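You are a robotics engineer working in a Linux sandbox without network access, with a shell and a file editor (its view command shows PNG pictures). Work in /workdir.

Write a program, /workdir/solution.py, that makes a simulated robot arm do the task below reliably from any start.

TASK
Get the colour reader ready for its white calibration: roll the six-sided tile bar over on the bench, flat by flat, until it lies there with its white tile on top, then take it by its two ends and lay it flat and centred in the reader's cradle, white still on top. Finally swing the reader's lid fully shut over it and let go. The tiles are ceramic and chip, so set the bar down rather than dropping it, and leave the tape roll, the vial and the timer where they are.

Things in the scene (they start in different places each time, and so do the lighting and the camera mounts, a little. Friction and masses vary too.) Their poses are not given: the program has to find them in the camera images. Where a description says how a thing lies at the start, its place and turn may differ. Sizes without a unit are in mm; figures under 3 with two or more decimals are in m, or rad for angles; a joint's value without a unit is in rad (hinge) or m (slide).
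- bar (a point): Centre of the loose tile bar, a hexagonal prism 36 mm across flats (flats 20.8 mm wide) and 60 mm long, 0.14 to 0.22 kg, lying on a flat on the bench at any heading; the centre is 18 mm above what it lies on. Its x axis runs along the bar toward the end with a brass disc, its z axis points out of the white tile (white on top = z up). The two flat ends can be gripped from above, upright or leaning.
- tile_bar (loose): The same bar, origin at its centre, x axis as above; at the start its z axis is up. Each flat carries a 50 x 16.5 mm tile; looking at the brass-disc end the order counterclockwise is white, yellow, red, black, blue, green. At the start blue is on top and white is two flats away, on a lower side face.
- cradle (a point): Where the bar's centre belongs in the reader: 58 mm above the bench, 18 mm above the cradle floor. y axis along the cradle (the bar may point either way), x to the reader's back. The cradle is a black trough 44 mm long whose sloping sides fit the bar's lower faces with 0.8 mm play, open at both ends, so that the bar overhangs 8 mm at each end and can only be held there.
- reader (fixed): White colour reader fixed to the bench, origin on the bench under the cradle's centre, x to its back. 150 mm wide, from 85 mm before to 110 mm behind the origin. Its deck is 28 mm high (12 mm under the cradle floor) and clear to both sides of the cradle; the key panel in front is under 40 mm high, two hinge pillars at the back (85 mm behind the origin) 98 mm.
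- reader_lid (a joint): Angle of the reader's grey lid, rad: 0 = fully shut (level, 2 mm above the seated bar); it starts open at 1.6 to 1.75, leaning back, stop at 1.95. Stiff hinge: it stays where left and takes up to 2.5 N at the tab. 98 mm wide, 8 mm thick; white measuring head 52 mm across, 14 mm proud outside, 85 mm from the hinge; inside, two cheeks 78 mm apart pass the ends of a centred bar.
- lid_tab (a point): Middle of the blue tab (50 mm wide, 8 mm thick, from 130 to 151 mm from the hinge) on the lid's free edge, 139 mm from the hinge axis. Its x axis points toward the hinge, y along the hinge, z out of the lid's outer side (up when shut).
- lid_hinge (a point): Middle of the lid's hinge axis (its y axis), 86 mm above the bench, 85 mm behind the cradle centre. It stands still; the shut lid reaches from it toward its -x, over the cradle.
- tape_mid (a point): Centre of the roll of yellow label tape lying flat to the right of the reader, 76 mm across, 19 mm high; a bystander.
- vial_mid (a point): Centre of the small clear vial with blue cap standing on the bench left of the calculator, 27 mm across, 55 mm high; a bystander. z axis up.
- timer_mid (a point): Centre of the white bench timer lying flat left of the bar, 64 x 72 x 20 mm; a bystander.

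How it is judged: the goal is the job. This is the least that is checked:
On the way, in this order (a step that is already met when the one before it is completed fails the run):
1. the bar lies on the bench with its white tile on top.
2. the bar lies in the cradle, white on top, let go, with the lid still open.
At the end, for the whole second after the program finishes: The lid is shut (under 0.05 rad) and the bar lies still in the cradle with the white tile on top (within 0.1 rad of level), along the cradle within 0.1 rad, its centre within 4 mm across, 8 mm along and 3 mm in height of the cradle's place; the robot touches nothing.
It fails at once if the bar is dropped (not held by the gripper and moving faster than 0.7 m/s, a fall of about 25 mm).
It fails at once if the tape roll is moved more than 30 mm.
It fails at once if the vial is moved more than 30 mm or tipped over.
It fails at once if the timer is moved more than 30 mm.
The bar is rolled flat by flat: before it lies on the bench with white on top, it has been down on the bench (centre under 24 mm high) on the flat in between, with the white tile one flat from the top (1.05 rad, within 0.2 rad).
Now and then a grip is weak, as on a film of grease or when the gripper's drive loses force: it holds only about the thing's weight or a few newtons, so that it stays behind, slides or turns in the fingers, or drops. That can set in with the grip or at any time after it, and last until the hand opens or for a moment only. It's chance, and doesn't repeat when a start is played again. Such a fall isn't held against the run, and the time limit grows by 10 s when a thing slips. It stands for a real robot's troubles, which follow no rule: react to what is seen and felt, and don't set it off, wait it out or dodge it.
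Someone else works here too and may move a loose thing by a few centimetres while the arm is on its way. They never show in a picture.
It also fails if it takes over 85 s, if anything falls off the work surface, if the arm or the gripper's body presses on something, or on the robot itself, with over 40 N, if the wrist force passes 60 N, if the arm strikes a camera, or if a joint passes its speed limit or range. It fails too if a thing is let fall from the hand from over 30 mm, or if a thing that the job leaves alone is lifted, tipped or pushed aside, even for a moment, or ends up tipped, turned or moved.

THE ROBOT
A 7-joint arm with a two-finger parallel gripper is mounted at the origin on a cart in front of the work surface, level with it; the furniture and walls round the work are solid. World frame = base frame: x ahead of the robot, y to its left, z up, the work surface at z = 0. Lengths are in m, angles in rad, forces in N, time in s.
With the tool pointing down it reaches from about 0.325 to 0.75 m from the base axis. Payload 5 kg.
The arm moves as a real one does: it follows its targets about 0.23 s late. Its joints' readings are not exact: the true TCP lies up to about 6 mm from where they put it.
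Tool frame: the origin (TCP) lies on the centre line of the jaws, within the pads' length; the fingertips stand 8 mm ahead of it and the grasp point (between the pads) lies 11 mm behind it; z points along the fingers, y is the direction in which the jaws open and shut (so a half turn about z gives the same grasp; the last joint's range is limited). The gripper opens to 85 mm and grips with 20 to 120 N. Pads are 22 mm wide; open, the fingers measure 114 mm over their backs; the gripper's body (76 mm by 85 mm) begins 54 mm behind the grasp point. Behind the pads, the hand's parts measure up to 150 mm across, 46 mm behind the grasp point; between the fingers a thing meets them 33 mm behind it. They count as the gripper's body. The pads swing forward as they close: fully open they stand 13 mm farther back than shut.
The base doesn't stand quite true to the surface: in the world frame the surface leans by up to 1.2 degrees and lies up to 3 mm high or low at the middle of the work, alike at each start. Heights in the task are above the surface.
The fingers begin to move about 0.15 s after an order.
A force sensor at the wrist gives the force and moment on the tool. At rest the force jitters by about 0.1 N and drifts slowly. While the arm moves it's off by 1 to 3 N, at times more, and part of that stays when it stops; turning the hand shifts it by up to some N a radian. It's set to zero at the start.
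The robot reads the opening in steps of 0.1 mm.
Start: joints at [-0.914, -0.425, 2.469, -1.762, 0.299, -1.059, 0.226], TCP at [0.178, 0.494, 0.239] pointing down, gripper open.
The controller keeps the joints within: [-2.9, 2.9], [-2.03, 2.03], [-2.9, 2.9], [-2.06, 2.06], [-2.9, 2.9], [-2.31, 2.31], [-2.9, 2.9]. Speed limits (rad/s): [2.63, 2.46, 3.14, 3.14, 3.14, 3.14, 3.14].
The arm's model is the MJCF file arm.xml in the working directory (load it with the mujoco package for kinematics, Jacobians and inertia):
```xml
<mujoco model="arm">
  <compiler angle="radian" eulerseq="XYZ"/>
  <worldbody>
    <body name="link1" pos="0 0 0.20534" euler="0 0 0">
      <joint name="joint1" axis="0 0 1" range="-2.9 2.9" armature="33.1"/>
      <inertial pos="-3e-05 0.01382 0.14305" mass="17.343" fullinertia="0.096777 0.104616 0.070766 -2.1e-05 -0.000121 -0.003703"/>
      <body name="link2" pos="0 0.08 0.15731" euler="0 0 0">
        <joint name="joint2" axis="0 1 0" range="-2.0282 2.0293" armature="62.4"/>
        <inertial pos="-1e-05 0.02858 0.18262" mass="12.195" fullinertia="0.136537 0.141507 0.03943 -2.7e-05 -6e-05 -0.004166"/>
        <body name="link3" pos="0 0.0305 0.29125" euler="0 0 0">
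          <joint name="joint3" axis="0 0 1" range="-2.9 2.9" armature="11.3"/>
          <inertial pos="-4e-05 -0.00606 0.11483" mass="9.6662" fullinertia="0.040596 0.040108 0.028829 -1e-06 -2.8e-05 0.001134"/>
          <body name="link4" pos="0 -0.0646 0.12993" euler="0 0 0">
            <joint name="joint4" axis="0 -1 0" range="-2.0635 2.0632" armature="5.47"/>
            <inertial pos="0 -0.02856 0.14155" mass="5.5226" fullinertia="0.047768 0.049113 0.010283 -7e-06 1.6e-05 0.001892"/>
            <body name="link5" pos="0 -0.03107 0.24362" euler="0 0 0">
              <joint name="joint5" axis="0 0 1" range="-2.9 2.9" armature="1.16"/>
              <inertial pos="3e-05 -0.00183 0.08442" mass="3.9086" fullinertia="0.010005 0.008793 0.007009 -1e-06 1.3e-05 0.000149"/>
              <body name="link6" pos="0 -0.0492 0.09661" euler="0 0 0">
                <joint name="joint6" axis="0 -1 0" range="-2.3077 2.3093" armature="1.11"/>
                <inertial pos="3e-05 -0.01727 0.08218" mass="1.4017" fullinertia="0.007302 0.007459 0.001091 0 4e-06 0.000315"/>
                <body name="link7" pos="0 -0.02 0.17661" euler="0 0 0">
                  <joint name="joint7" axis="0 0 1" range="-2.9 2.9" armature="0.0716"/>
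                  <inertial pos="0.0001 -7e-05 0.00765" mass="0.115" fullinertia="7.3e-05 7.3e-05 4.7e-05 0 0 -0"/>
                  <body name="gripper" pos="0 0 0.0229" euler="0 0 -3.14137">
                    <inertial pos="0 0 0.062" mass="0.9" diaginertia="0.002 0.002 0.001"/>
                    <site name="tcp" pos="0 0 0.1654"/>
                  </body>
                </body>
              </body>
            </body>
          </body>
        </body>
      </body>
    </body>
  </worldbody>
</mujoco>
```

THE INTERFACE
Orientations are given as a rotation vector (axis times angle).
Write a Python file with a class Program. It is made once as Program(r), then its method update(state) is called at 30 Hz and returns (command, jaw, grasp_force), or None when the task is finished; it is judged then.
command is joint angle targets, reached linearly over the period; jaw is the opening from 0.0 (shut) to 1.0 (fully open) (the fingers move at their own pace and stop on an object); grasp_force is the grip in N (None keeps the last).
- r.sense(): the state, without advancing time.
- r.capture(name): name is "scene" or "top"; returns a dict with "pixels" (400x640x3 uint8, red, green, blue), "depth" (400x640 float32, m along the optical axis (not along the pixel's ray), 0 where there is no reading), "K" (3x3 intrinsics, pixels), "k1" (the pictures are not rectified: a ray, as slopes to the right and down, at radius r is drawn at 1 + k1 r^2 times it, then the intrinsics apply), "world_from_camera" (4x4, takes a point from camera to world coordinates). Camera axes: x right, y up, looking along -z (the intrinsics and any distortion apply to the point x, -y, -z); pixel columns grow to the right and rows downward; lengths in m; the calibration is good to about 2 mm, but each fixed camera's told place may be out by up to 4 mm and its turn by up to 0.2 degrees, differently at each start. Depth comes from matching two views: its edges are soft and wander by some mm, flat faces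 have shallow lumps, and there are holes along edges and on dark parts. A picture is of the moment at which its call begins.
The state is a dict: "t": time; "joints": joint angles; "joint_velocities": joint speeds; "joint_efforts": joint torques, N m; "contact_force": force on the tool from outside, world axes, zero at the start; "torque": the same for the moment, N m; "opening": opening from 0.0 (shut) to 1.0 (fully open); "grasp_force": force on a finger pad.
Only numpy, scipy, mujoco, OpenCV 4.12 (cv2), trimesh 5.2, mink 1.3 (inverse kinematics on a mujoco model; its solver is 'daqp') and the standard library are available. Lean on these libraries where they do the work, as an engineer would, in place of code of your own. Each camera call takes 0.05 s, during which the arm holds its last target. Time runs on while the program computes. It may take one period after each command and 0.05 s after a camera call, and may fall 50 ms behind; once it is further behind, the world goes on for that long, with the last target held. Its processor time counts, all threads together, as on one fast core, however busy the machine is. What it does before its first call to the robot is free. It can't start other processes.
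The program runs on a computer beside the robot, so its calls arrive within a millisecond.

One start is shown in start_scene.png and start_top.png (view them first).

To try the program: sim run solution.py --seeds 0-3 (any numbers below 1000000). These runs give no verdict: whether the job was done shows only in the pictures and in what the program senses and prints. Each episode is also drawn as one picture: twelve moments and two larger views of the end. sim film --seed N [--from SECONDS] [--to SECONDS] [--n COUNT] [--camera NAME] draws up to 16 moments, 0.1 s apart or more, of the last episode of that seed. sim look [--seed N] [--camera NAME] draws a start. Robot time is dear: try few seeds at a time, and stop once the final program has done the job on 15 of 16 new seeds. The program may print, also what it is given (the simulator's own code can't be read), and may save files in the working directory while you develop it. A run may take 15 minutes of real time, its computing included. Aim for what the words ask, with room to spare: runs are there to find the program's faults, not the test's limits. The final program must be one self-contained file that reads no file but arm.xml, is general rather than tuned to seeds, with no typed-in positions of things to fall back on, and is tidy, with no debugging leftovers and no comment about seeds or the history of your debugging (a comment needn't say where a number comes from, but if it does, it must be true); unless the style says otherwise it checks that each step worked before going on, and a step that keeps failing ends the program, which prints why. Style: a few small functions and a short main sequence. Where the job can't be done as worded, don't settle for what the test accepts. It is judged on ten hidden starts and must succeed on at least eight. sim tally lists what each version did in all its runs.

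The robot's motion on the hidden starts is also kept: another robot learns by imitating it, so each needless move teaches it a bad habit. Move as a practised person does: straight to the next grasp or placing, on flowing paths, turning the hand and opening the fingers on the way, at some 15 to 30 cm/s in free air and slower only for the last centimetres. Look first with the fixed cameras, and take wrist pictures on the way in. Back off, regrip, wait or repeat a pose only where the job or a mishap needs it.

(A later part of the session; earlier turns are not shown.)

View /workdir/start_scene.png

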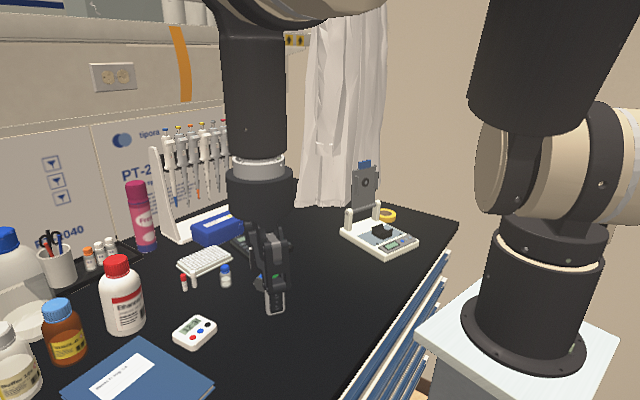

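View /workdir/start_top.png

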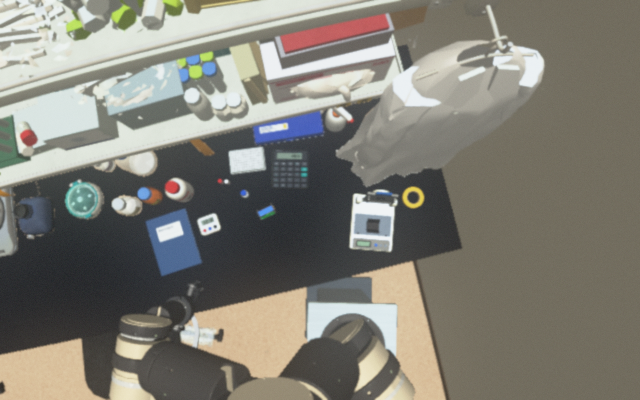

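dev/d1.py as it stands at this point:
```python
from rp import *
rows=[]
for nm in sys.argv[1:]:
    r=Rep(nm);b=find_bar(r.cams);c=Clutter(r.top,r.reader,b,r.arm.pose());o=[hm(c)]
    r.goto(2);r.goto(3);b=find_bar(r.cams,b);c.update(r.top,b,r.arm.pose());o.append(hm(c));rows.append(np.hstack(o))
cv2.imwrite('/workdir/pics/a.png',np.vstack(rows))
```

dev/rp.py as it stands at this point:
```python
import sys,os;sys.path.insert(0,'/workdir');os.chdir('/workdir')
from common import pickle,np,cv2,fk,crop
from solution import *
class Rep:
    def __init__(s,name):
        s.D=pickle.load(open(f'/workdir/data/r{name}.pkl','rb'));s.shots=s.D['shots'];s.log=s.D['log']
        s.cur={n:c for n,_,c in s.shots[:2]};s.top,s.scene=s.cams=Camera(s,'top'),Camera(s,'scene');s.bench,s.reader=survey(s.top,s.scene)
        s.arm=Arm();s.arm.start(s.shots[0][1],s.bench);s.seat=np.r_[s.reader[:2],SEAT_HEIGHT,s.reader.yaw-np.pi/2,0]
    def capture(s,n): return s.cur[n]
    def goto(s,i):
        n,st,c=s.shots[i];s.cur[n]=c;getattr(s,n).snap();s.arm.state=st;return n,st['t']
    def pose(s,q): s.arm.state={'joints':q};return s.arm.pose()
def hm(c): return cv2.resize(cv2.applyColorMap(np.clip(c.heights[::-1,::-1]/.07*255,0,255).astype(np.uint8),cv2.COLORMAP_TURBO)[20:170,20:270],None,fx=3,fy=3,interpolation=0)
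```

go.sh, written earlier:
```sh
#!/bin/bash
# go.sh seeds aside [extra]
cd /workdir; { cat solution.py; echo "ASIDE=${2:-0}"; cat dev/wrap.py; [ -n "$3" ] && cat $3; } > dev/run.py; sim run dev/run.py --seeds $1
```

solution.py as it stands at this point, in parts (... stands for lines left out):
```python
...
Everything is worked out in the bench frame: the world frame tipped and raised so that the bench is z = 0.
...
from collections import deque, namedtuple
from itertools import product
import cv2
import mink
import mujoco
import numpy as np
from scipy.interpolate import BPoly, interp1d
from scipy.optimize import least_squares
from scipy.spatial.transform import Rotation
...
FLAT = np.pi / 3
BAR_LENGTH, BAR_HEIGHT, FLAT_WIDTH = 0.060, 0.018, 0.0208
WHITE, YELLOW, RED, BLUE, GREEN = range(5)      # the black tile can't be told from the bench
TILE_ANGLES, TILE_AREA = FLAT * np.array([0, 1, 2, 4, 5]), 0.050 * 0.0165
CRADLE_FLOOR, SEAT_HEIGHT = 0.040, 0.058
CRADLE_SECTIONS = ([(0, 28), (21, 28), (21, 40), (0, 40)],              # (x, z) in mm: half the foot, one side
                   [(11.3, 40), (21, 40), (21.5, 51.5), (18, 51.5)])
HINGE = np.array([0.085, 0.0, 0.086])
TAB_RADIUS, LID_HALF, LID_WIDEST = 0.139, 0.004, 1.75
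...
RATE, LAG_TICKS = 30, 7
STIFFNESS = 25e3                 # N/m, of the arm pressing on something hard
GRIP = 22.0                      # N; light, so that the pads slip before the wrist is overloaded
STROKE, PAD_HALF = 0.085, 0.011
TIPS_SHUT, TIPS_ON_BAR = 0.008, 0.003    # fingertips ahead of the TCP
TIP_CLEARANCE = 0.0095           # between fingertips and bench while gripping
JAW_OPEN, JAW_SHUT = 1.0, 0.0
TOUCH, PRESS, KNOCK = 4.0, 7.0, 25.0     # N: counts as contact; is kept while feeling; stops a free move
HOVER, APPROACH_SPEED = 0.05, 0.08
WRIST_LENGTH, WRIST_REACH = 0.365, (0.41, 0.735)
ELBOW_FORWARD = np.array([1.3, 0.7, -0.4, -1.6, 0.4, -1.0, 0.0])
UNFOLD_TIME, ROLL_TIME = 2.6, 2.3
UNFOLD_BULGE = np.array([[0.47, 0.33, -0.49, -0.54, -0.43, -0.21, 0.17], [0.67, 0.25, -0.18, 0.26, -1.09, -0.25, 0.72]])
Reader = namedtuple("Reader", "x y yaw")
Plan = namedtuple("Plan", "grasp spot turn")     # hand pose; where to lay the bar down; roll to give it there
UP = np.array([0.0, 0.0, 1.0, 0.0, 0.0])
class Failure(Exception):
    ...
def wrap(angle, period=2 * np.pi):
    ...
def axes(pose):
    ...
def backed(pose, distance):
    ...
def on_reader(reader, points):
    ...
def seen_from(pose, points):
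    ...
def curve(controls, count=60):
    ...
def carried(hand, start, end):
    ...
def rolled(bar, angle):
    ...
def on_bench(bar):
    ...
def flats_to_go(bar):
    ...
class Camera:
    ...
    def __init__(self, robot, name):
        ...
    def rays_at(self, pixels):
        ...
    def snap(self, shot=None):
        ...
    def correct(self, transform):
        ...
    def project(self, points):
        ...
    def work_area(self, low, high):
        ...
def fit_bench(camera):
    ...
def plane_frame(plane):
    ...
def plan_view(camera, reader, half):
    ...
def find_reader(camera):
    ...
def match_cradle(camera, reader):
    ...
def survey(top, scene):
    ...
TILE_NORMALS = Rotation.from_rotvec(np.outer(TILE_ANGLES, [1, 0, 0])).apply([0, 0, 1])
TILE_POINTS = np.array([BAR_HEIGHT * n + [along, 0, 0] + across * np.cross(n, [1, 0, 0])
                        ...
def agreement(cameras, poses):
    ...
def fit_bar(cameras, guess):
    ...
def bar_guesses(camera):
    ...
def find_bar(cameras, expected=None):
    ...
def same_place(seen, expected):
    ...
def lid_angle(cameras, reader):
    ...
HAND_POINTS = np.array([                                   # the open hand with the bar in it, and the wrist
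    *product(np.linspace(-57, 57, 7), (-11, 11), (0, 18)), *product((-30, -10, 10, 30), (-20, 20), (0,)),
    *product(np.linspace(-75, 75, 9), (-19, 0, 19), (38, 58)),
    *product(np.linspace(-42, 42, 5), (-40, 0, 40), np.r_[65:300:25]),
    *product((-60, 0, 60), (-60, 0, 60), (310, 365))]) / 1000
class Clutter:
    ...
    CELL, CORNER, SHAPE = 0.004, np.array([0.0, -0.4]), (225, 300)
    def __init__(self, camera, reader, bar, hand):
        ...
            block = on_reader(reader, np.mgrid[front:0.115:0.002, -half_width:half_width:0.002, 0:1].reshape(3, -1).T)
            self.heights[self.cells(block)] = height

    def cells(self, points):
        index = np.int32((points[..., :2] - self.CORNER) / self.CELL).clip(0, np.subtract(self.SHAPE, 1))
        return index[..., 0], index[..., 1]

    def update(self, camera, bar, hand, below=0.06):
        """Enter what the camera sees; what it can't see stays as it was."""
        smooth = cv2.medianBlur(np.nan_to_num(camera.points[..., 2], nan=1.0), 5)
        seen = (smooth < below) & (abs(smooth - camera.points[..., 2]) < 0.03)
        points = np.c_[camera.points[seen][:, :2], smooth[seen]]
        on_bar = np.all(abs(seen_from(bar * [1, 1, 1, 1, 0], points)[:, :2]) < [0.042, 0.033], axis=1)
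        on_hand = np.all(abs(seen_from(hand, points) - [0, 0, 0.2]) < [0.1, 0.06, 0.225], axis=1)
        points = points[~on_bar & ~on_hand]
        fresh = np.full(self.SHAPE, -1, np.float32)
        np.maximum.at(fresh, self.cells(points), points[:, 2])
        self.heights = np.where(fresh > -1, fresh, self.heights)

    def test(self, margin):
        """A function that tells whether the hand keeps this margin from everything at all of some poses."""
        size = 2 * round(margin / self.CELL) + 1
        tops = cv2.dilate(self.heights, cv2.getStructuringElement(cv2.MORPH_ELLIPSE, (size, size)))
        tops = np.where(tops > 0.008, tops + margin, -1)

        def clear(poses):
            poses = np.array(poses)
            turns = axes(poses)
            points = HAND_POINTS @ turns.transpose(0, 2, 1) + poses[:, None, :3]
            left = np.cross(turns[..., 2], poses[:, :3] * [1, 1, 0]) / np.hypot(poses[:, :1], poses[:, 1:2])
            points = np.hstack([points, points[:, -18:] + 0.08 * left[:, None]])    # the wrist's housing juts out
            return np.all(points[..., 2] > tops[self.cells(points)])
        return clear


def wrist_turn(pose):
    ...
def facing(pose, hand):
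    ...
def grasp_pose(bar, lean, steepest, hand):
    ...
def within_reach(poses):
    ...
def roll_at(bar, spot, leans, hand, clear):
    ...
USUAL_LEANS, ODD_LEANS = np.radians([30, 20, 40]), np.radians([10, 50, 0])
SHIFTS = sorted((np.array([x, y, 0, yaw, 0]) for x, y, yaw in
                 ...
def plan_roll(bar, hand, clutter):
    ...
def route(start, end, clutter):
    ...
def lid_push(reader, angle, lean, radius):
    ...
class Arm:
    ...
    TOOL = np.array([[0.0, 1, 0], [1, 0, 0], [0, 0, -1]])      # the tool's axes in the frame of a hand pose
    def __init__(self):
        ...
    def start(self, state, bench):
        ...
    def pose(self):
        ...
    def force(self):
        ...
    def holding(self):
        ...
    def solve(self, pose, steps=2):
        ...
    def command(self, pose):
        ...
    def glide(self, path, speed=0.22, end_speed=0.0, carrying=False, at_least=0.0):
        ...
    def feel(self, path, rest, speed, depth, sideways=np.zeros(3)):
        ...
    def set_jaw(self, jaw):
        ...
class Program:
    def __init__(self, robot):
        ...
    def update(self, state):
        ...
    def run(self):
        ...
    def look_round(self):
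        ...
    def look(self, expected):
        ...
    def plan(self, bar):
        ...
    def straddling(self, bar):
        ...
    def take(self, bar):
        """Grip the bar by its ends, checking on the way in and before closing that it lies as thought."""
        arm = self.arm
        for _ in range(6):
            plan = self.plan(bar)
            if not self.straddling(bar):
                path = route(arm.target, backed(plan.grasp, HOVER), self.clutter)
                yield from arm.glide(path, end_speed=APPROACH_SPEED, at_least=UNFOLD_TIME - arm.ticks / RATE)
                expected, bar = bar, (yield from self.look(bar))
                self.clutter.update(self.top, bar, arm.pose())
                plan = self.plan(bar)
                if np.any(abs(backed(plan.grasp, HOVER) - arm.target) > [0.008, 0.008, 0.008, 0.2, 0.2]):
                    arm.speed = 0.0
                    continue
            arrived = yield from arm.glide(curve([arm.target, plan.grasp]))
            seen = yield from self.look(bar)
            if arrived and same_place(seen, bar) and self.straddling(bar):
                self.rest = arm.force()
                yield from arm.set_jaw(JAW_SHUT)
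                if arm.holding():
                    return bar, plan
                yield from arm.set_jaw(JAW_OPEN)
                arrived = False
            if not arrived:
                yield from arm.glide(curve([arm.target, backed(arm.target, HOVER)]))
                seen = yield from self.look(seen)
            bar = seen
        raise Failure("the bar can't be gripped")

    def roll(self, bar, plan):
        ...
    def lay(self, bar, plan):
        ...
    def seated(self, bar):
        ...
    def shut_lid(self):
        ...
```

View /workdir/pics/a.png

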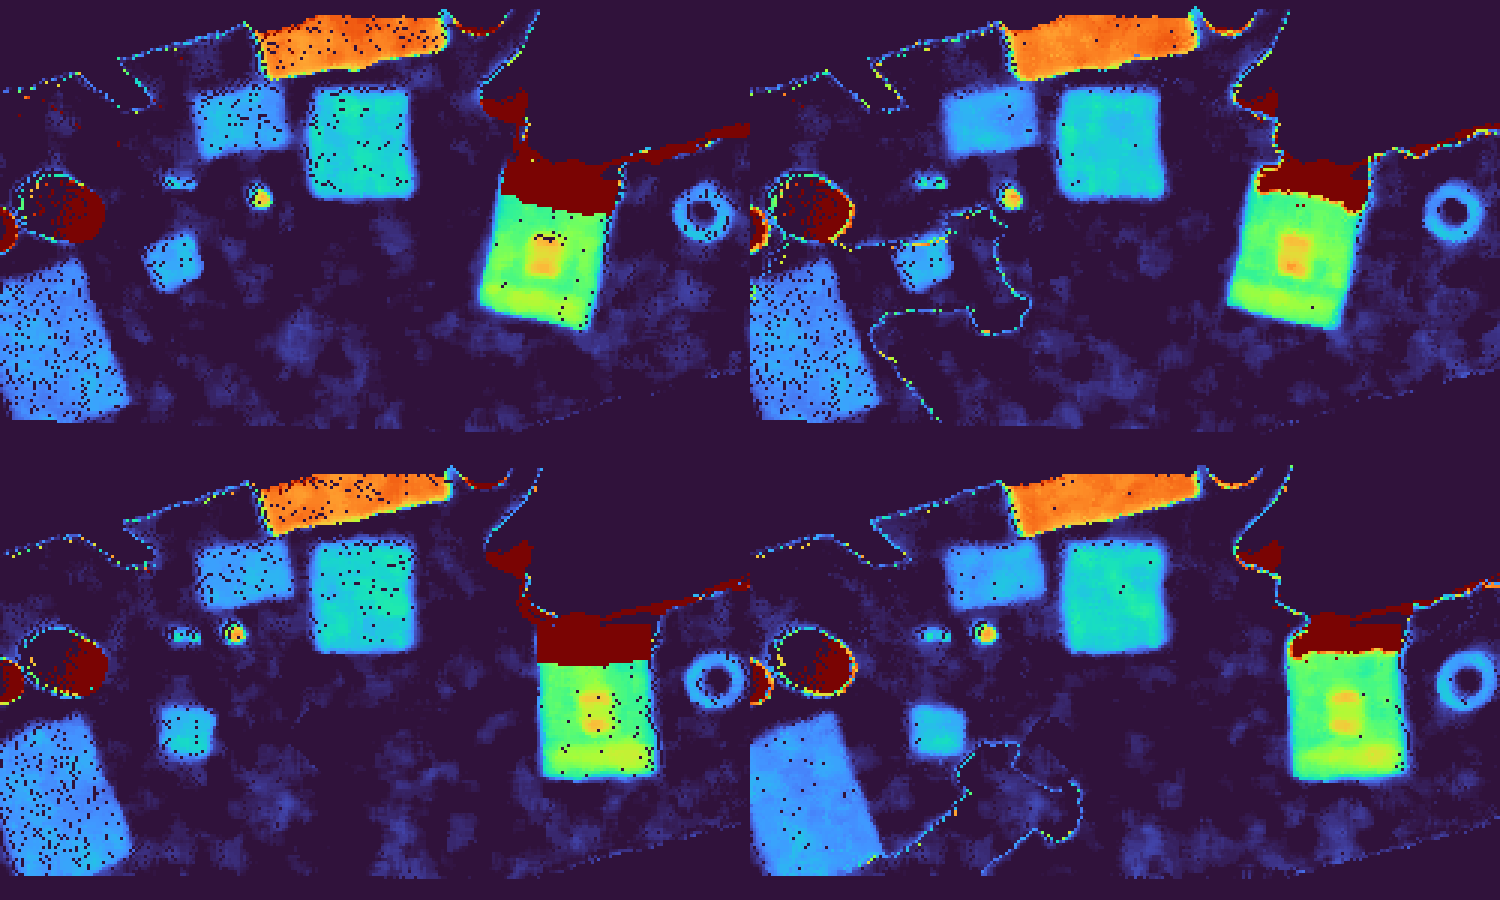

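```bash
cd /workdir; python - <<'E'
s=open('solution.py').read()
s=s.replace('''        smooth = cv2.medianBlur(np.nan_to_num(camera.points[..., 2], nan=1.0), 5)
        seen = (smooth < below) & (abs(smooth - camera.points[..., 2]) < 0.03)
        points = np.c_[camera.points[seen][:, :2], smooth[seen]]
''','''        raw = np.nan_to_num(camera.points[..., 2], nan=1.0)
        sharp, smooth = cv2.medianBlur(raw, 3), cv2.medianBlur(raw, 5)
        seen = (cv2.dilate(sharp, np.ones((9, 9))) < below) & (raw < below)     # depth smears round tall things
        heights = np.where(smooth > 0.008, cv2.dilate(sharp, np.ones((3, 3))), 0)
        points = np.c_[camera.points[seen][:, :2], heights[seen]]
''').replace('below=0.06)','below=0.075)').replace('np.where(tops > 0.008, tops + margin, -1)','np.where(tops > 0, tops + margin, -1)')
open('solution.py','w').write(s)
E
cd dev; python d1.py 14778 70127
```

View /workdir/pics/a.png

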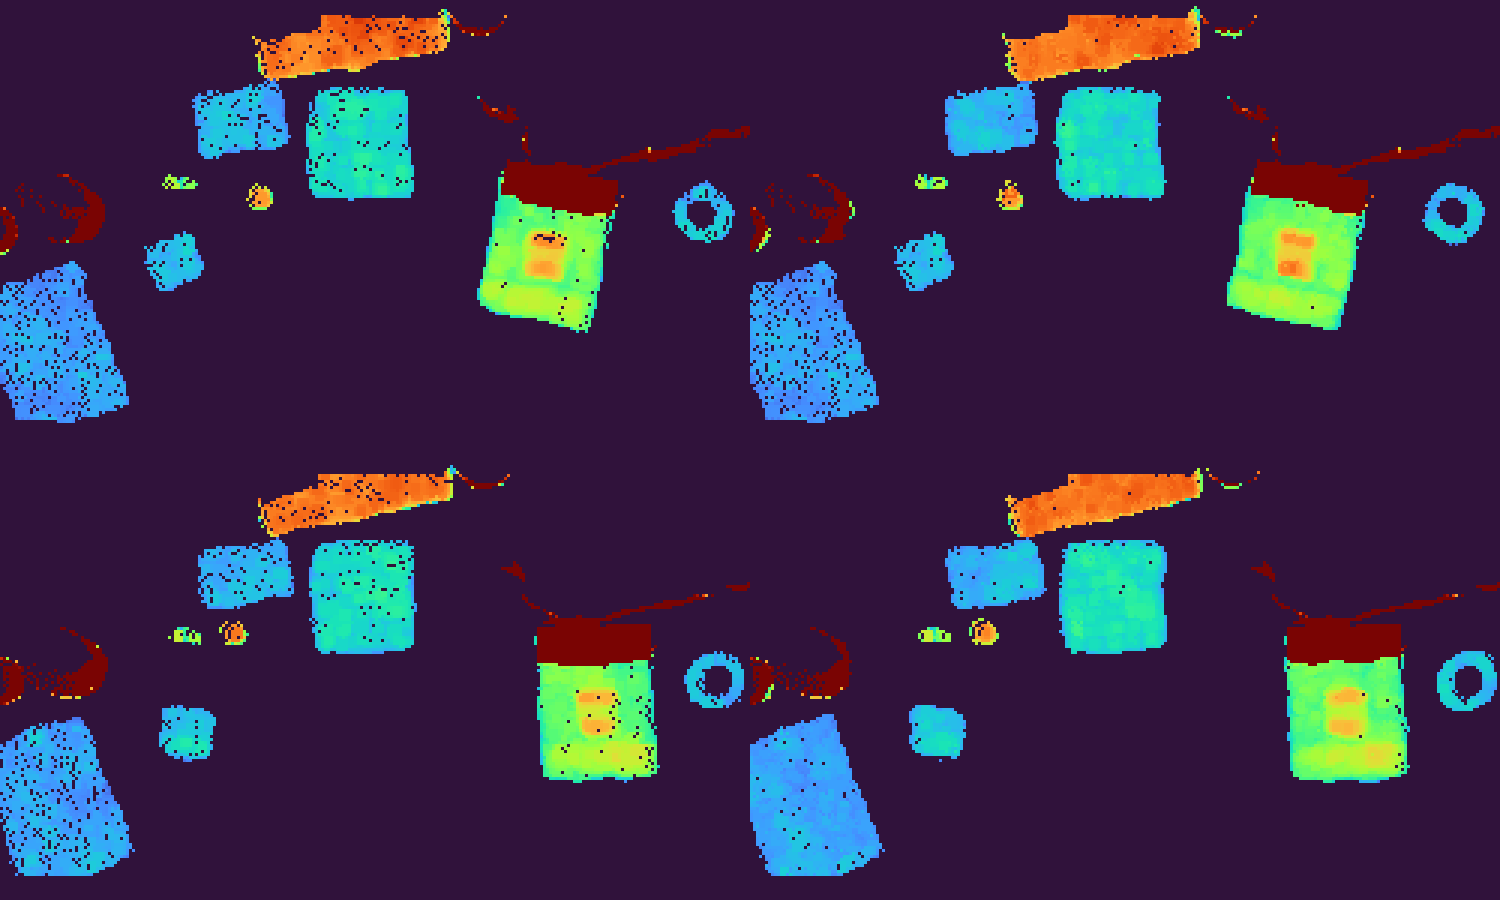

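```bash
cd /workdir; python - <<'E'
s=open('solution.py').read()
a=s.index("            plan = self.plan(bar)\n            if not self.straddling");b=s.index("            seen = yield from self.look(bar)\n            if arrived")
s=s[:a]+'''            plan, via = self.plan(bar), []
            if not self.straddling(bar):
                path = route(arm.target, backed(plan.grasp, HOVER), self.clutter)
                yield from arm.glide(path, end_speed=APPROACH_SPEED, at_least=UNFOLD_TIME - arm.ticks / RATE)
                bar = yield from self.look(bar)
                self.clutter.update(self.top, bar, arm.pose())
                plan = self.plan(bar)
                via = [backed(plan.grasp, 0.95 * HOVER), backed(plan.grasp, 0.8 * HOVER)]
                if np.any(abs(via[0] - arm.target) > [0.05, 0.05, 0.02, 0.5, 0.4]):
                    arm.speed = 0.0
                    continue
            arrived = yield from arm.glide(curve([arm.target, *via, plan.grasp]))
'''+s[b:]
open('solution.py','w').write(s)
E
dev/go.sh 2-3 1
```

```text
seed 2: ran (40.6 s, 0.13 s of it while the program computed)
  peaks (forces smoothed over 0.04 s; joint_speed as a share of its limit): {'wrist_N': 47.18, 'joint_speed': 0.66}; upsets: ['tile_bar was moved 19 mm at 2.0 s']
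  printed:
    held [478, 2, 97, -4848, -1] seen-exp ([-3, 5, -5, 7, 34], array([ 61., 143.]))
    log 14778
      0.1 reader [479, -7, -196] bar [471, 327, 18, -2874, 2094] z0 -4
      2.8   look [488, 320, 18, -2935, 2094] diff [17, -7, 0, -61, 0] [146. 233.]
      3.9   look [489, 320, 18, -2930, 2094] diff [1, 0, 0, 4, 0] [129. 187.]
      4.3 roll shift [-30, 0, 0, -330, 0] lean -0
      7.7   feel True 2.4s maxF 51 touch 0.90 shift [0. 0. 8.]
     11.7   look [455, 301, 18, -3279, 1047] diff [0, 2, 0, -15, 0] [113. 149.]
     13.3   look [455, 301, 18, -3279, 1047] diff [0, 0, 0, 0, 0] [105. 218.]
     15.9   look [455, 301, 18, -3290, 1047] diff [-1, 0, 0, -11, 0] [113. 147.]
     17.5   look [456, 301, 18, -3283, 1047] diff [1, 0, 0, 7, 0] [ 98. 217.]
     18.2   look [458, 300, 18, -3295, 1047] diff [2, 0, 0, -12, 0] [ 56. 150.]
     18.7 roll shift [0, 0, 0, 0, 0] lean -30
     21.1   feel True 2.4s maxF 51 touch 0.99 shift [0.  0.  6.6]
     22.3   look [455, 282, 18, -3287, 0] diff [2, 2, 0, -4, 0] [ 81. 124.]
     22.8 lay
     27.8   feel True 2.0s maxF 19 touch 0.07 shift [-0.2  0.  -6.6]
     30.0   look [480, -5, 57, -4902, -14] diff [1, 2, -1, 6, -14] [113. 260.]
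     30.0   laid (along, across, z) [-2, 1, -1]
     31.6 TRUTH top (array([-0.3, -0.6, -0. ]), [8, 43])
     31.6 TRUTH scene None
     32.7 lid 1.7296011827264297
     38.5   feel True 1.3s maxF 24 touch 0.10 shift [ 0.   0.  -4.7]
     39.2 DONE lid 0.016665519167662027
seed 3: ran (30.91 s, 0.14 s of it while the program computed)
  peaks (forces smoothed over 0.04 s; joint_speed as a share of its limit): {'wrist_N': 38.2, 'joint_speed': 0.63}; upsets: ['tile_bar was moved 25 mm at 1.5 s']
  printed:
    held [469, -65, 97, -1569, 4] seen-exp ([5, 0, 0, 40, -17], array([ 44., 101.]))
    log 70127
      0.1 reader [469, -75, 33] bar [433, 290, 18, -2243, 2094] z0 -1
      2.7   look [420, 312, 18, -2278, 2094] diff [-13, 22, 0, -35, 0] [262. 367.]
      3.5   look [419, 310, 18, -2281, 2094] diff [0, -1, 0, -3, 0] [54. 92.]
      4.0 roll shift [0, 0, 0, 0, 0] lean 30
      6.4   feel True 2.4s maxF 40 touch 0.90 shift [0.  0.  3.8]
      8.1   look [436, 296, 18, -2261, 1047] diff [0, -2, 0, 17, 0] [ 88. 185.]
      8.6 roll shift [0, 0, 0, 0, 0] lean 30
     11.0   feel True 2.4s maxF 35 touch 0.89 shift [0.  0.  3.4]
     12.2   look [452, 284, 18, -2257, 0] diff [1, -1, 0, 21, 0] [174. 254.]
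     12.7 lay
     17.8   feel True 1.9s maxF 22 touch 0.09 shift [-0.1 -0.  -6. ]
     18.0   look [470, -75, 58, -1486, 43] diff [0, 1, 0, 52, 43] [35. 89.]
     18.0   laid (along, across, z) [-1, 0, 0]
     20.6 TRUTH top (array([-1.3,  0.4, -3.2]), [34, 49])
     20.6 TRUTH scene (array([-1.6,  0.7, -0.8]), [83, 51])
     22.6 lid 1.6869305108135142
     28.7   feel True 2.1s maxF 24 touch 0.08 shift [ 0.   0.  -8.7]
     29.4 DONE lid 0.015801397199924027
seed 2 drawn, picture: /workdir/pics/film_11_2.png
seed 3 drawn, picture: /workdir/pics/film_11_3.png
2 run
```

View /workdir/pics/film_11_2.png

```bash
cd /workdir/dev; cat > d2.py <<'E'
from rp import *
r=Rep(sys.argv[1]);t0,t1=float(sys.argv[2]),float(sys.argv[3]);st=int(sys.argv[4]) if len(sys.argv)>4 else 2
for i,l in list(enumerate(r.log))[::st]:
    if t0<l['t']<t1:
        p=r.pose(l['joints']);d=r.log[i-7]['target'];e=p-d;e[3]=wrap(e[3])
        print('%.2f'%l['t'],l['tag'],(l['target']*1000).round(1),'err',(e*1000).round(1),'F',l['contact_force'].round(1),'%.1f %.0f'%(l['opening']*85,l['grasp_force']))
E
python d2.py 14778 3.8 8.2; python d2.py 70127 3.5 6.6
```

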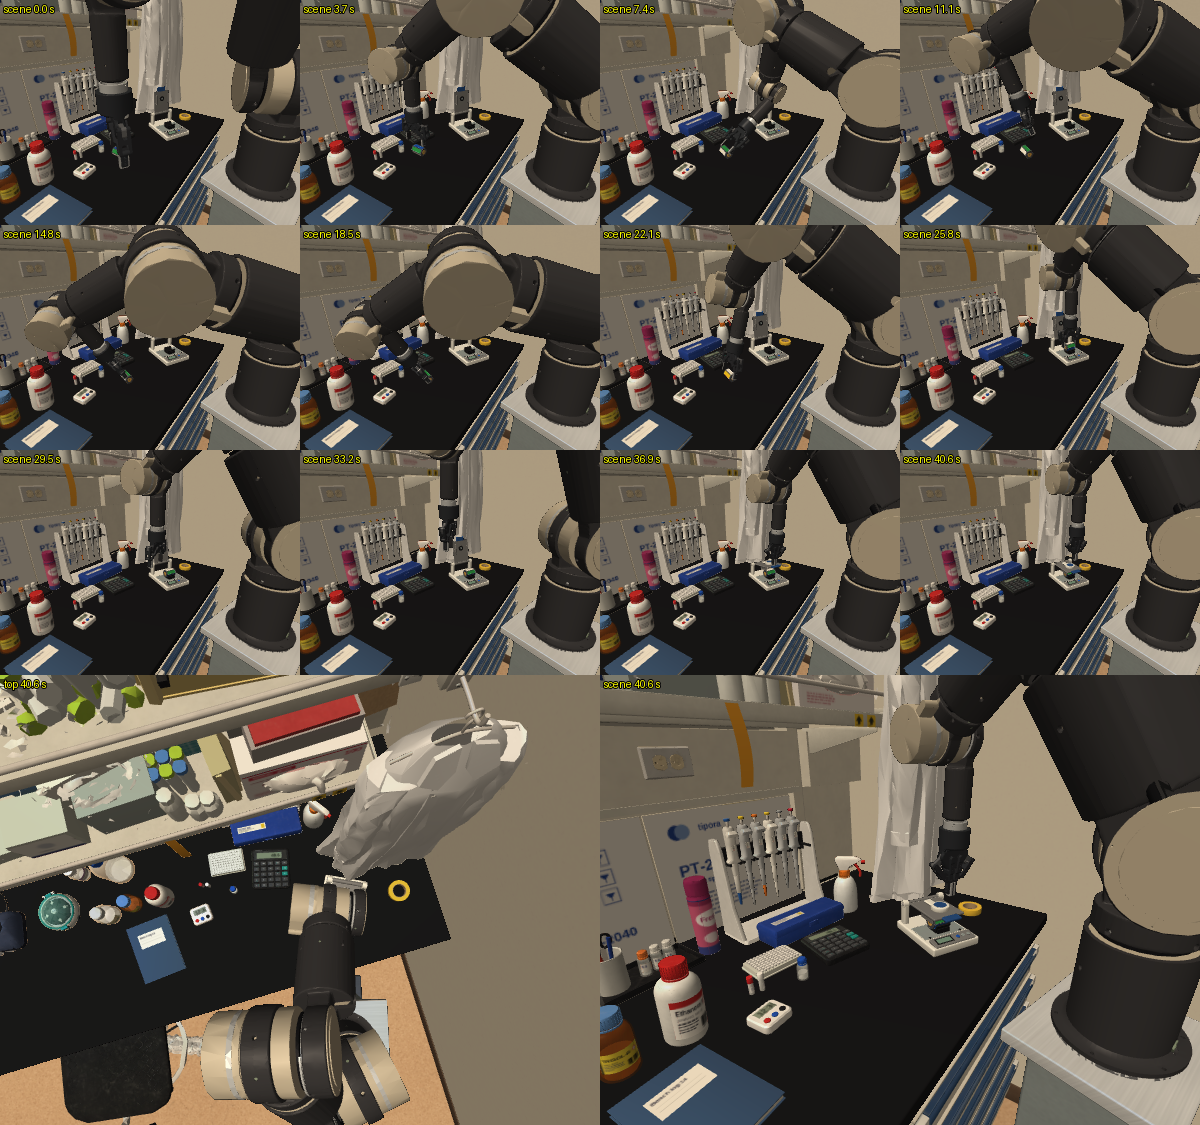

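```text
3.87 take [487.9 319.6  23.1 206.9   0. ] err [ 2.7 -0.6  8.  -4.1 -3.9] F [0.2 0.5 0.8] 85.0 0
4.03 take [487.9 319.6  23.1 206.9   0. ] err [-3.  -0.5 -3.7  2.6 -5.2] F [ 0.8  0.3 -1.1] 85.0 0
4.10 take [487.9 319.6  23.1 206.9   0. ] err [-3.  -0.5 -2.9  3.1 -4.8] F [ 0.5  0.3 -0.3] 85.0 0
4.17 take [487.9 319.6  23.1 206.9   0. ] err [-2.3 -0.1 -1.5  2.5 -2.9] F [-0.9  0.6  0. ] 79.4 0
4.23 take [487.9 319.6  23.1 206.9   0. ] err [-0.9  0.5  0.2  1.6 -0.6] F [-0.1  0.9  0.4] 70.6 0
4.30 take [487.9 319.6  23.1 206.9   0. ] err [0.3 0.9 1.6 0.8 1.2] F [0.7 0.9 0.2] 61.2 0
4.37 roll [487.9 319.6  23.2 206.8   0. ] err [1.1 1.1 2.2 0.4 2. ] F [ 0.8  0.8 -1.1] 59.1 24
4.43 roll [487.8 319.6  24.1 205.9   0. ] err [1.1 1.1 2.  0.1 2.2] F [ 0.7  1.1 -0.2] 59.1 24
4.50 roll [487.2 319.6  26.  199.1   0. ] err [1.1 1.  1.8 0.2 1.8] F [-3.8  4.3 29.5] 59.1 27
4.57 roll [485.4 319.6  28.3 179.3   0. ] err [1.1 1.1 1.8 0.2 1.4] F [-2.1  4.5 22.3] 59.1 26
4.63 roll [482.4 319.6  30.2 146.7   0. ] err [ 1.   0.9  1.5 -1.   1. ] F [1.6 1.1 2. ] 59.1 24
4.70 roll [478.6 319.6  31.5 104.8   0. ] err [ 0.3  0.6  0.6 -5.5  0.9] F [ 0.6  0.3 -1.3] 59.1 24
4.77 roll [474.3 319.6  32.2  57.5   0. ] err [-0.2  0.2 -0.8 -8.5  0.3] F [ 1.1  1.  -2. ] 59.1 24
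4.83 roll [469.9 319.6  32.3   9.1   0. ] err [-0.1 -0.4 -1.6 -6.8 -0.3] F [ 1.1  1.  -1.8] 59.1 24
4.90 roll [465.8 319.6  31.7 -36.4   0. ] err [ 0.3 -0.6 -1.6 -1.6 -0.5] F [ 0.5  0.2 -1.9] 59.1 24
4.97 roll [462.2 319.6  30.5 -75.1   0. ] err [ 0.6 -0.4 -1.   5.  -0.4] F [-0.5 -0.  -1.9] 59.1 24
5.03 roll [ 459.7  319.6   28.8 -103.5    0. ] err [ 1.2  0.1 -0.4 11.9  0.3] F [-0.3  0.6 -2.6] 59.1 24
5.10 roll [ 458.3  319.6   26.9 -118.9    0. ] err [ 1.6  0.5  0.1 18.   0.7] F [ 1.  -0.4 -2.7] 59.1 24
5.17 roll [ 457.9  319.6   25.5 -122.8    0. ] err [ 1.8  0.8  0.5 22.8  0.8] F [-0.2 -0.1 -2.1] 59.1 24
5.23 roll [ 457.9  319.6   25.1 -123.1    0. ] err [ 1.8  1.2  1.  25.8  1.1] F [ 0.1  0.4 -2.1] 59.1 24
5.30 roll.feel [ 457.9  319.6   25.  -123.1    0. ] err [ 1.6  1.4  1.7 25.8  1.3] F [-0.2  0.7 -2.2] 59.1 24
5.37 roll.feel [ 457.9  319.6   24.8 -123.1    2.7] err [ 1.1  1.4  2.  20.4  1.2] F [-0.3  0.8 -2. ] 59.1 24
5.43 roll.feel [ 457.9  319.4   24.7 -123.1   10.4] err [ 0.5  1.   1.4 12.4  0.6] F [-0.2  0.7 -1.4] 59.1 24
5.50 roll.feel [ 457.8  319.1   24.6 -123.1   23. ] err [0.  0.5 0.4 7.4 0.3] F [-0.5  0.1 -1.8] 59.1 24
5.57 roll.feel [ 457.8  318.7   26.6 -123.1   40.1] err [0.  0.5 0.1 4.4 1.7] F [-7.9  3.1 37.9] 59.1 28
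5.63 roll.feel [ 457.7  318.2   26.7 -123.1   61.3] err [-0.   0.5  0.2  3.7  1.4] F [-9.6  6.6 39.5] 59.1 28
5.70 roll.feel [ 457.6  317.6   26.2 -123.1   86.3] err [0.  0.7 0.4 3.5 0.6] F [-4.1  6.3 27.7] 59.1 27
5.77 roll.feel [ 457.5  316.9   27.2 -123.1  114.9] err [-0.   0.9 -0.8  3.7 -0.8] F [ 0.7  3.3 18.4] 59.1 26
5.83 roll.feel [ 457.5  316.2   27.9 -123.1  146.6] err [-0.1  1.  -1.2  3.9 -2.2] F [ 1.2  3.4 17.5] 59.1 26
5.90 roll.feel [ 457.4  315.3   27.9 -123.1  181.3] err [-0.1  1.1 -0.7  3.8 -3.5] F [ 1.1  2.9 19.4] 59.1 26
5.97 roll.feel [ 457.2  314.4   27.1 -123.1  218.5] err [-0.1  1.1  0.3  4.1 -5.1] F [ 1.7  1.7 15. ] 59.1 26
6.03 roll.feel [ 457.1  313.4   28.9 -123.1  257.9] err [-0.2  1.  -1.1  4.5 -6.6] F [ 2.7  0.1 12. ] 59.1 25
6.10 roll.feel [ 457.   312.4   29.  -123.1  299.3] err [-0.2  1.2 -0.9  4.9 -7.5] F [ 2.2 -0.9 12.6] 59.1 25
6.17 roll.feel [ 456.9  311.3   28.5 -123.1  342.2] err [-0.3  1.3  0.1  5.1 -8.5] F [ 3.5 -2.  15.5] 59.1 26
6.23 roll.feel [ 456.7  310.2   29.1 -123.1  386.4] err [-0.4  1.4 -0.2  5.6 -9.6] F [ 3.3 -2.9 13.8] 59.1 25
6.30 roll.feel [ 456.6  309.1   29.6 -123.1  431.6] err [ -0.6   1.5  -0.4   6.  -10.3] F [ 3.1 -3.3 13.6] 59.1 25
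6.37 roll.feel [ 456.4  307.9   29.4 -123.1  477.5] err [ -0.7   1.8   0.    6.2 -10.8] F [ 2.7 -2.3 16.2] 59.1 25
6.43 roll.feel [ 456.3  306.8   28.3 -123.1  523.6] err [ -0.7   1.8   1.4   6.2 -11.6] F [ 2.6 -3.8 14.7] 59.1 25
6.50 roll.feel [ 456.2  305.6   29.7 -123.1  569.7] err [ -0.7   1.6   0.3   5.7 -12.6] F [-3.3 -3.  14.9] 59.1 25
6.57 roll.feel [ 456.   304.5   29.7 -123.1  615.6] err [ -0.8   1.5   0.6   5.3 -13.3] F [-2.2 -2.9 19.2] 59.1 26
6.63 roll.feel [ 455.9  303.4   28.9 -123.1  660.8] err [ -0.8   1.3   1.6   4.8 -14.1] F [-4.7 -3.6 20.4] 59.1 26
6.70 roll.feel [ 455.7  302.3   28.8 -123.1  705. ] err [ -0.7   0.9   1.7   4.2 -15.2] F [-3.2 -1.2 12.8] 59.1 25
6.77 roll.feel [ 455.6  301.3   29.1 -123.1  747.9] err [ -0.6   0.6   1.4   3.8 -16.1] F [-3.  -0.2 13.6] 59.1 25
6.83 roll.feel [ 455.5  300.3   29.3 -123.1  789.3] err [ -0.6   0.6   1.7   3.6 -16.3] F [-6.  -3.3 28.9] 59.1 26
6.90 roll.feel [ 455.4  299.4   28.1 -123.1  828.7] err [ -0.4   0.5   3.    3.1 -16.4] F [-6.3 -5.7 38.2] 59.1 27
6.97 roll.feel [ 455.3  298.5   29.2 -123.1  865.9] err [ -0.4   0.3   1.9   2.7 -16.5] F [-7.5 -8.1 40.6] 59.1 27
7.03 roll.feel [ 455.2  297.8   29.6 -123.1  900.6] err [ -0.2   0.5   1.5   2.4 -16. ] F [ -7.3 -10.5  46.3] 59.1 28
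7.10 roll.feel [ 455.1  297.1   28.9 -123.1  932.3] err [ -0.    0.8   1.6   2.  -15.3] F [ 0.9 -5.2 36.3] 59.1 27
7.17 roll.feel [ 455.   296.4   29.2 -123.1  960.9] err [ -0.    0.8   1.6   0.8 -14.7] F [  2.  -10.9  44.8] 59.1 28
7.23 roll.feel [ 454.9  295.9   29.5 -123.1  985.9] err [ -0.    0.5   1.    0.3 -14.6] F [-1.2 -9.7 40.3] 59.1 27
7.30 roll.feel [ 454.9  295.5   29.9 -123.1 1007.1] err [ -0.1   0.4   0.5  -0.1 -13.9] F [ -1.  -11.1  40.6] 59.1 27
7.37 roll.feel [ 454.8  295.1   28.7 -123.1 1024.2] err [ -0.1   0.3   1.5  -0.7 -13.2] F [-1.7 -9.1 37.6] 59.1 27
7.43 roll.feel [ 454.8  294.8   29.7 -123.1 1036.8] err [ -0.1   0.2   0.4  -1.2 -12.5] F [ -1.4 -10.7  33.6] 59.1 26
7.50 roll.feel [ 454.8  294.7   30.3 -123.1 1044.5] err [ -0.2   0.1  -0.3  -1.4 -11.8] F [ -1.3 -10.5  32.9] 59.1 26
7.57 roll.feel [ 454.8  294.6   29.8 -123.1 1047.2] err [ -0.2   0.    0.1  -2.  -10.7] F [ 0.4 -8.4 30.7] 59.1 26
7.63 roll.feel [ 454.8  294.6   30.2 -123.1 1047.2] err [-0.2 -0.1 -0.2 -2.6 -9.6] F [ 1.4 -7.1 27.9] 59.1 26
7.70 roll.feel [ 454.8  294.6   30.5 -123.1 1047.2] err [-0.3 -0.3 -0.7 -3.  -8.6] F [ 1.7 -4.4 23.7] 59.1 25
7.77 roll [ 454.8  294.6   30.5 -123.1 1047.2] err [-0.3 -0.5 -1.4 -3.4 -7.1] F [ 0.   1.1 15.5] 59.1 24
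7.83 roll [ 454.8  294.6   30.5 -123.1 1047.2] err [-0.3 -0.8 -0.4 -3.7 -4.3] F [0.1 2.3 8.7] 59.1 24
7.90 roll [ 454.8  294.6   30.5 -123.1 1047.2] err [-0.3 -1.  -1.2 -3.5 -3.2] F [-0.6 -0.7 -0.6] 60.5 0
7.97 roll [ 454.8  294.6   30.5 -123.1 1047.2] err [-0.2 -1.2 -1.3 -3.1 -3.5] F [ 0.1 -0.6 -0.6] 69.5 0
8.03 take [ 454.8  294.6   30.5 -123.1 1046.5] err [ 0.  -0.9 -0.6 -2.2 -2.1] F [ 0.1 -0.2 -0.3] 78.6 0
8.10 take [ 454.8  294.6   30.5 -123.1 1042.1] err [ 0.2 -0.5 -0.1 -1.2 -1.3] F [ 0.4 -0.3  0.2] 84.8 0
8.17 take [ 454.8  294.7   30.4 -123.1 1030.8] err [ 0.2 -0.2  0.1 -0.5 -0.9] F [ 0.2 -0.4 -0.4] 85.0 0
3.53 take [  419.9   311.8    17.6 -2278.    523.6] err [-0.7 -1.8  1.  -1.4  2.9] F [-0.6 -2.  -0.2] 85.0 0
3.70 take [  419.9   311.8    17.6 -2278.    523.6] err [ 0.3 -1.7 -0.6 -2.   1.1] F [-0.7 -2.4 -0.3] 85.0 0
3.77 take [  419.9   311.8    17.6 -2278.    523.6] err [-0.  -0.1  0.8 -1.1 -0.1] F [-0.4 -1.9  0.3] 85.0 0
3.83 take [  419.9   311.8    17.6 -2278.    523.6] err [ 0.   0.9  1.4  0.1 -0.5] F [-0.5 -1.8  0.2] 79.4 0
3.90 take [  419.9   311.8    17.6 -2278.    523.6] err [-0.1  1.2  1.3  1.  -0.5] F [-0.7 -2.   0.3] 70.6 0
3.97 take [  419.9   311.8    17.6 -2278.    523.6] err [-0.3  1.1  0.9  1.2 -0.6] F [-0.7 -1.8  0.2] 61.2 0
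4.03 roll.feel [  419.9   311.8    17.6 -2278.    522.9] err [0.1 0.9 1.  1.5 0.3] F [-2.2 -1.3  7.4] 59.3 22
4.10 roll.feel [  420.    311.7    17.9 -2278.    517.7] err [0.2 0.7 0.9 1.1 0.4] F [-3.2 -0.1 12.1] 59.3 23
4.17 roll.feel [  420.1   311.6    17.9 -2278.    507.4] err [0.3 0.7 0.9 1.1 0.2] F [-2.1 -0.4 10.9] 59.3 22
4.23 roll.feel [  420.3   311.4    18.7 -2278.    492.6] err [ 0.3  0.7  0.4  1.6 -0.7] F [-0.5 -0.9 12.2] 59.3 22
4.30 roll.feel [  420.6   311.2    18.8 -2278.    473.4] err [ 0.2  0.7  0.6  2.5 -1.1] F [-2.5  0.4 19.8] 59.3 23
4.37 roll.feel [  420.9   310.9    19.  -2278.    450.3] err [0.1 0.7 0.6 3.1 0.2] F [-1.9  0.1 22.1] 59.3 24
4.43 roll.feel [  421.3   310.6    19.2 -2278.    423.4] err [0.  0.7 0.4 4.1 1.9] F [-0.4  0.2 18.9] 59.3 23
4.50 roll.feel [  421.7   310.3    19.5 -2278.    393.2] err [-0.1  0.7  0.2  5.   3.8] F [ 0.5 -0.8 15.4] 59.3 23
4.57 roll.feel [  422.2   309.8    20.2 -2278.    360. ] err [-0.2  0.7 -0.3  5.7  5.6] F [ 2.4 -1.5 13.9] 59.3 23
4.63 roll.feel [  422.7   309.4    20.2 -2278.    324. ] err [-0.3  0.7 -0.1  5.4  6.8] F [ 1.6 -1.6 11.7] 59.3 22
4.70 roll.feel [  423.3   308.9    20.8 -2278.    285.7] err [-0.5  0.7 -0.5  4.9  8. ] F [ 1.7 -2.3 10.4] 59.3 22
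4.77 roll.feel [  423.9   308.4    20.8 -2278.    245.2] err [-0.6  0.7 -0.2  4.5  9. ] F [-0.7 -4.3  9.5] 59.3 22
4.83 roll.feel [  424.5   307.9    21.1 -2278.    203. ] err [-0.6  0.9 -0.2  4.4  9.9] F [-1.6 -3.9 10.6] 59.3 22
4.90 roll.feel [  425.2   307.3    20.9 -2278.    159.4] err [-0.6  1.   0.2  4.  11. ] F [-0.8 -3.4  7.2] 59.3 22
4.97 roll.feel [  425.8   306.7    21.1 -2278.    114.7] err [-0.7  0.9  0.2  3.7 12. ] F [ 0.7 -1.1  8.2] 59.3 22
5.03 roll.feel [  426.5   306.1    21.5 -2278.     69.1] err [-0.8  0.8 -0.1  3.  13. ] F [ 1.4 -1.9  4.1] 59.3 23
5.10 roll.feel [  427.3   305.5    21.3 -2278.     23.1] err [-0.9  0.8  0.3  2.3 13.9] F [ 0.3 -3.   2.2] 59.2 23
5.17 roll.feel [  428.    304.9    21.1 -2278.    -23.1] err [-0.9  0.7  0.1  1.5 14.9] F [-0.3 -1.7  0.2] 59.2 23
5.23 roll.feel [  428.7   304.3    20.9 -2278.    -69.1] err [-0.8  0.5  0.6  0.8 15.9] F [-0.9 -2.9 -0.6] 59.2 24
5.30 roll.feel [  429.4   303.7    20.6 -2278.   -114.7] err [-0.6  0.3  0.7  0.  17.1] F [-0.3 -2.  -1.6] 59.2 24
5.37 roll.feel [  430.1   303.1    20.3 -2278.   -159.4] err [-0.3  0.1  1.  -0.7 18.4] F [-0.5 -1.7  1.7] 59.2 24
5.43 roll.feel [  430.7   302.5    20.7 -2278.   -203. ] err [ 0.  -0.2  1.2 -1.4 19.5] F [-2.4 -1.   9.1] 59.2 25
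5.50 roll.feel [  431.4   302.     20.3 -2278.   -245.2] err [ 0.3 -0.3  1.5 -1.9 20.3] F [-3.2 -1.8  9.2] 59.2 25
5.57 roll.feel [  432.    301.5    19.7 -2278.   -285.7] err [ 0.6 -0.5  1.9 -2.4 21.1] F [-1.2 -1.5  5. ] 59.2 25
5.63 roll.feel [  432.5   301.     20.  -2278.   -324. ] err [ 0.8 -0.6  1.6 -2.7 21.6] F [-2.  -1.6  6.3] 59.2 25
5.70 roll.feel [  433.1   300.5    20.3 -2278.   -360. ] err [ 0.9 -0.7  1.6 -2.9 21.7] F [-3.5 -1.2 17.8] 59.2 26
5.77 roll.feel [  433.5   300.1    20.  -2278.   -393.2] err [ 1.  -0.8  2.  -3.  21.5] F [-3.8 -2.4 27.9] 59.2 27
5.83 roll.feel [  434.    299.8    19.5 -2278.   -423.4] err [ 1.1 -0.9  2.4 -3.1 21.2] F [-3.  -2.4 28. ] 59.2 27
5.90 roll.feel [  434.3   299.4    20.1 -2278.   -450.3] err [ 1.2 -0.9  1.6 -3.2 20.8] F [-3.1 -2.3 27.7] 59.2 27
5.97 roll.feel [  434.7   299.2    20.4 -2278.   -473.4] err [ 1.3 -1.   1.4 -3.1 20.3] F [-0.8 -3.2 31.8] 59.2 28
6.03 roll.feel [  434.9   298.9    20.3 -2278.   -492.6] err [ 1.3 -1.   1.7 -2.7 19.4] F [ 1.9 -8.5 38.8] 59.2 29
6.10 roll.feel [  435.1   298.8    20.3 -2278.   -507.4] err [ 1.4 -1.   1.3 -2.6 18.5] F [ 3.2 -8.3 32.9] 59.2 28
6.17 roll.feel [  435.3   298.7    20.8 -2278.   -517.7] err [ 1.4 -1.1  0.8 -2.9 17.5] F [ 4.  -7.5 30.9] 59.2 28
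6.23 roll.feel [  435.3   298.6    21.  -2278.   -522.9] err [ 1.5 -1.1  0.6 -3.1 16.4] F [ 4.2 -6.4 31.2] 59.2 28
6.30 roll.feel [  435.3   298.6    20.6 -2278.   -523.6] err [ 1.5 -1.1  0.9 -3.3 14.9] F [ 5.3 -5.4 27.9] 59.2 27
6.37 roll.feel [  435.3   298.6    21.1 -2278.   -523.6] err [ 1.3 -1.1  0.4 -3.4 13.2] F [ 4.9 -3.3 25.3] 59.2 27
6.43 roll [  435.3   298.6    21.4 -2278.   -523.6] err [ 1.1 -1.  -0.1 -3.3 11.2] F [ 4.9 -3.4 24.6] 59.2 27
6.50 roll [  435.3   298.6    21.4 -2278.   -523.6] err [ 1.  -1.  -0.1 -3.3  8. ] F [ 2.7 -0.7 14.4] 59.2 26
6.57 roll [  435.3   298.6    21.4 -2278.   -523.6] err [ 0.8 -1.2 -0.1 -3.3  4.8] F [ 0.2 -1.   2.8] 59.2 24
```

```bash
cd /workdir/dev; cat > d3.py <<'E'
from rp import *
import solution
def draw(c,b,z=7,r=22):
    u,v,_=c.project(b[:3]);u0,v0=int(u)-r,int(v)-r
    im=cv2.resize(c.pixels[v0:v0+2*r,u0:u0+2*r,::-1],None,fx=z,fy=z,interpolation=0)
    cm=c.colours[:,v0:v0+2*r,u0:u0+2*r];col=np.array([[255,255,255],[0,220,255],[0,0,255],[255,80,0],[0,255,0]])
    cm=cv2.resize(np.einsum('kij,kc->ijc',cm,col).clip(0,255).astype(np.uint8),None,fx=z,fy=z,interpolation=0)
    P=TILE_POINTS@axes(b).T+b[:3];u,v,d=c.project(P);N=np.repeat(TILE_NORMALS@axes(b).T,30,0)
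    gap=cv2.remap(c.depth,u[None],v[None],0)[0]-d
    for a,bb,n,g in zip(u,v,N,gap):
        if n@(c.pose[:3,3]-b[:3])>0: cv2.circle(cm,(int((a-u0+.5)*z),int((bb-v0+.5)*z)),2,(255,0,255) if abs(g)<.008 else (255,200,0) if g>0 else (0,100,255) if g<0 else (90,90,90),-1)
    return np.vstack([im,cm])
if __name__=='__main__':
  o=[]
  for nm,specs in (('14778',[(9.5,[455,299,18,-3265,1047]),(28.2,[479,-7,58,-4908,0]),(25.5,[476,6,92,-4848,0])]),('70127',[(17.9,[469,-75,58,-1538,0]),(15,[474,-65,97,-1538,0]),(8,[436,297,18,-2278,1047])])):
    r=Rep(nm);print([(n[0],round(st['t'],1)) for n,st,_ in r.shots])
    for t,e in specs:
        i=min((i for i,s in enumerate(r.shots) if s[0]=='scene'),key=lambda i:abs(r.shots[i][1]['t']-t));r.goto(i-1);r.goto(i)
        e=np.array(e)/1000;b,s=fit_bar([r.scene],e);print(t,b*1000,s,np.ravel(agreement([r.scene],b[None])),np.ravel(agreement([r.top],b[None])));o.append(draw(r.scene,b))
  cv2.imwrite('/workdir/pics/a.png',np.hstack(o))
E
python d3.py
```

View /workdir/pics/a.png

```text
[('t', 0.0), ('s', 0.1), ('t', 2.8), ('s', 2.9), ('t', 3.9), ('s', 3.9), ('t', 9.9), ('s', 9.9), ('t', 11.7), ('s', 11.7), ('t', 13.3), ('s', 13.3), ('t', 14.0), ('s', 14.1), ('t', 15.9), ('s', 15.9), ('t', 17.5), ('s', 17.5), ('t', 18.2), ('s', 18.3), ('t', 22.3), ('s', 22.4), ('s', 24.9), ('t', 28.1), ('s', 28.1), ('t', 30.0), ('s', 30.0), ('t', 31.6), ('s', 31.6), ('s', 39.2)]
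9.5 [  454.42   300.05    18.   -3303.88  1047.2 ] 0 [ 6.26 23.75] [ 34.82 121.48]
28.2 [  478.25    -3.97    56.47 -4864.96    50.54] 0 [ 40.34 125.9 ] [-0.07  0.08]
25.5 [  473.74     8.18    91.88 -4854.12    51.62] 64.90634034818358 [ 64.91 144.82] [-0.08  0.1 ]
[('t', 0.0), ('s', 0.1), ('t', 2.7), ('s', 2.8), ('t', 3.5), ('s', 3.6), ('t', 8.1), ('s', 8.2), ('t', 12.2), ('s', 12.2), ('s', 14.9), ('t', 18.0), ('s', 18.1), ('t', 20.6), ('s', 20.6), ('s', 29.4)]
17.9 [  469.47   -74.64    58.35 -1494.91    49.38] 34.74554074814334 [34.75 89.84] [-0.02  0.08]
15 [  474.06   -64.37    97.78 -1537.61    22.94] 43.77041304161956 [ 43.77 102.03] [-0.03  0.1 ]
8 [  435.63   297.55    18.   -2306.12  1047.2 ] 25.569643938173055 [25.57 62.93] [ 53.33 125.8 ]
```

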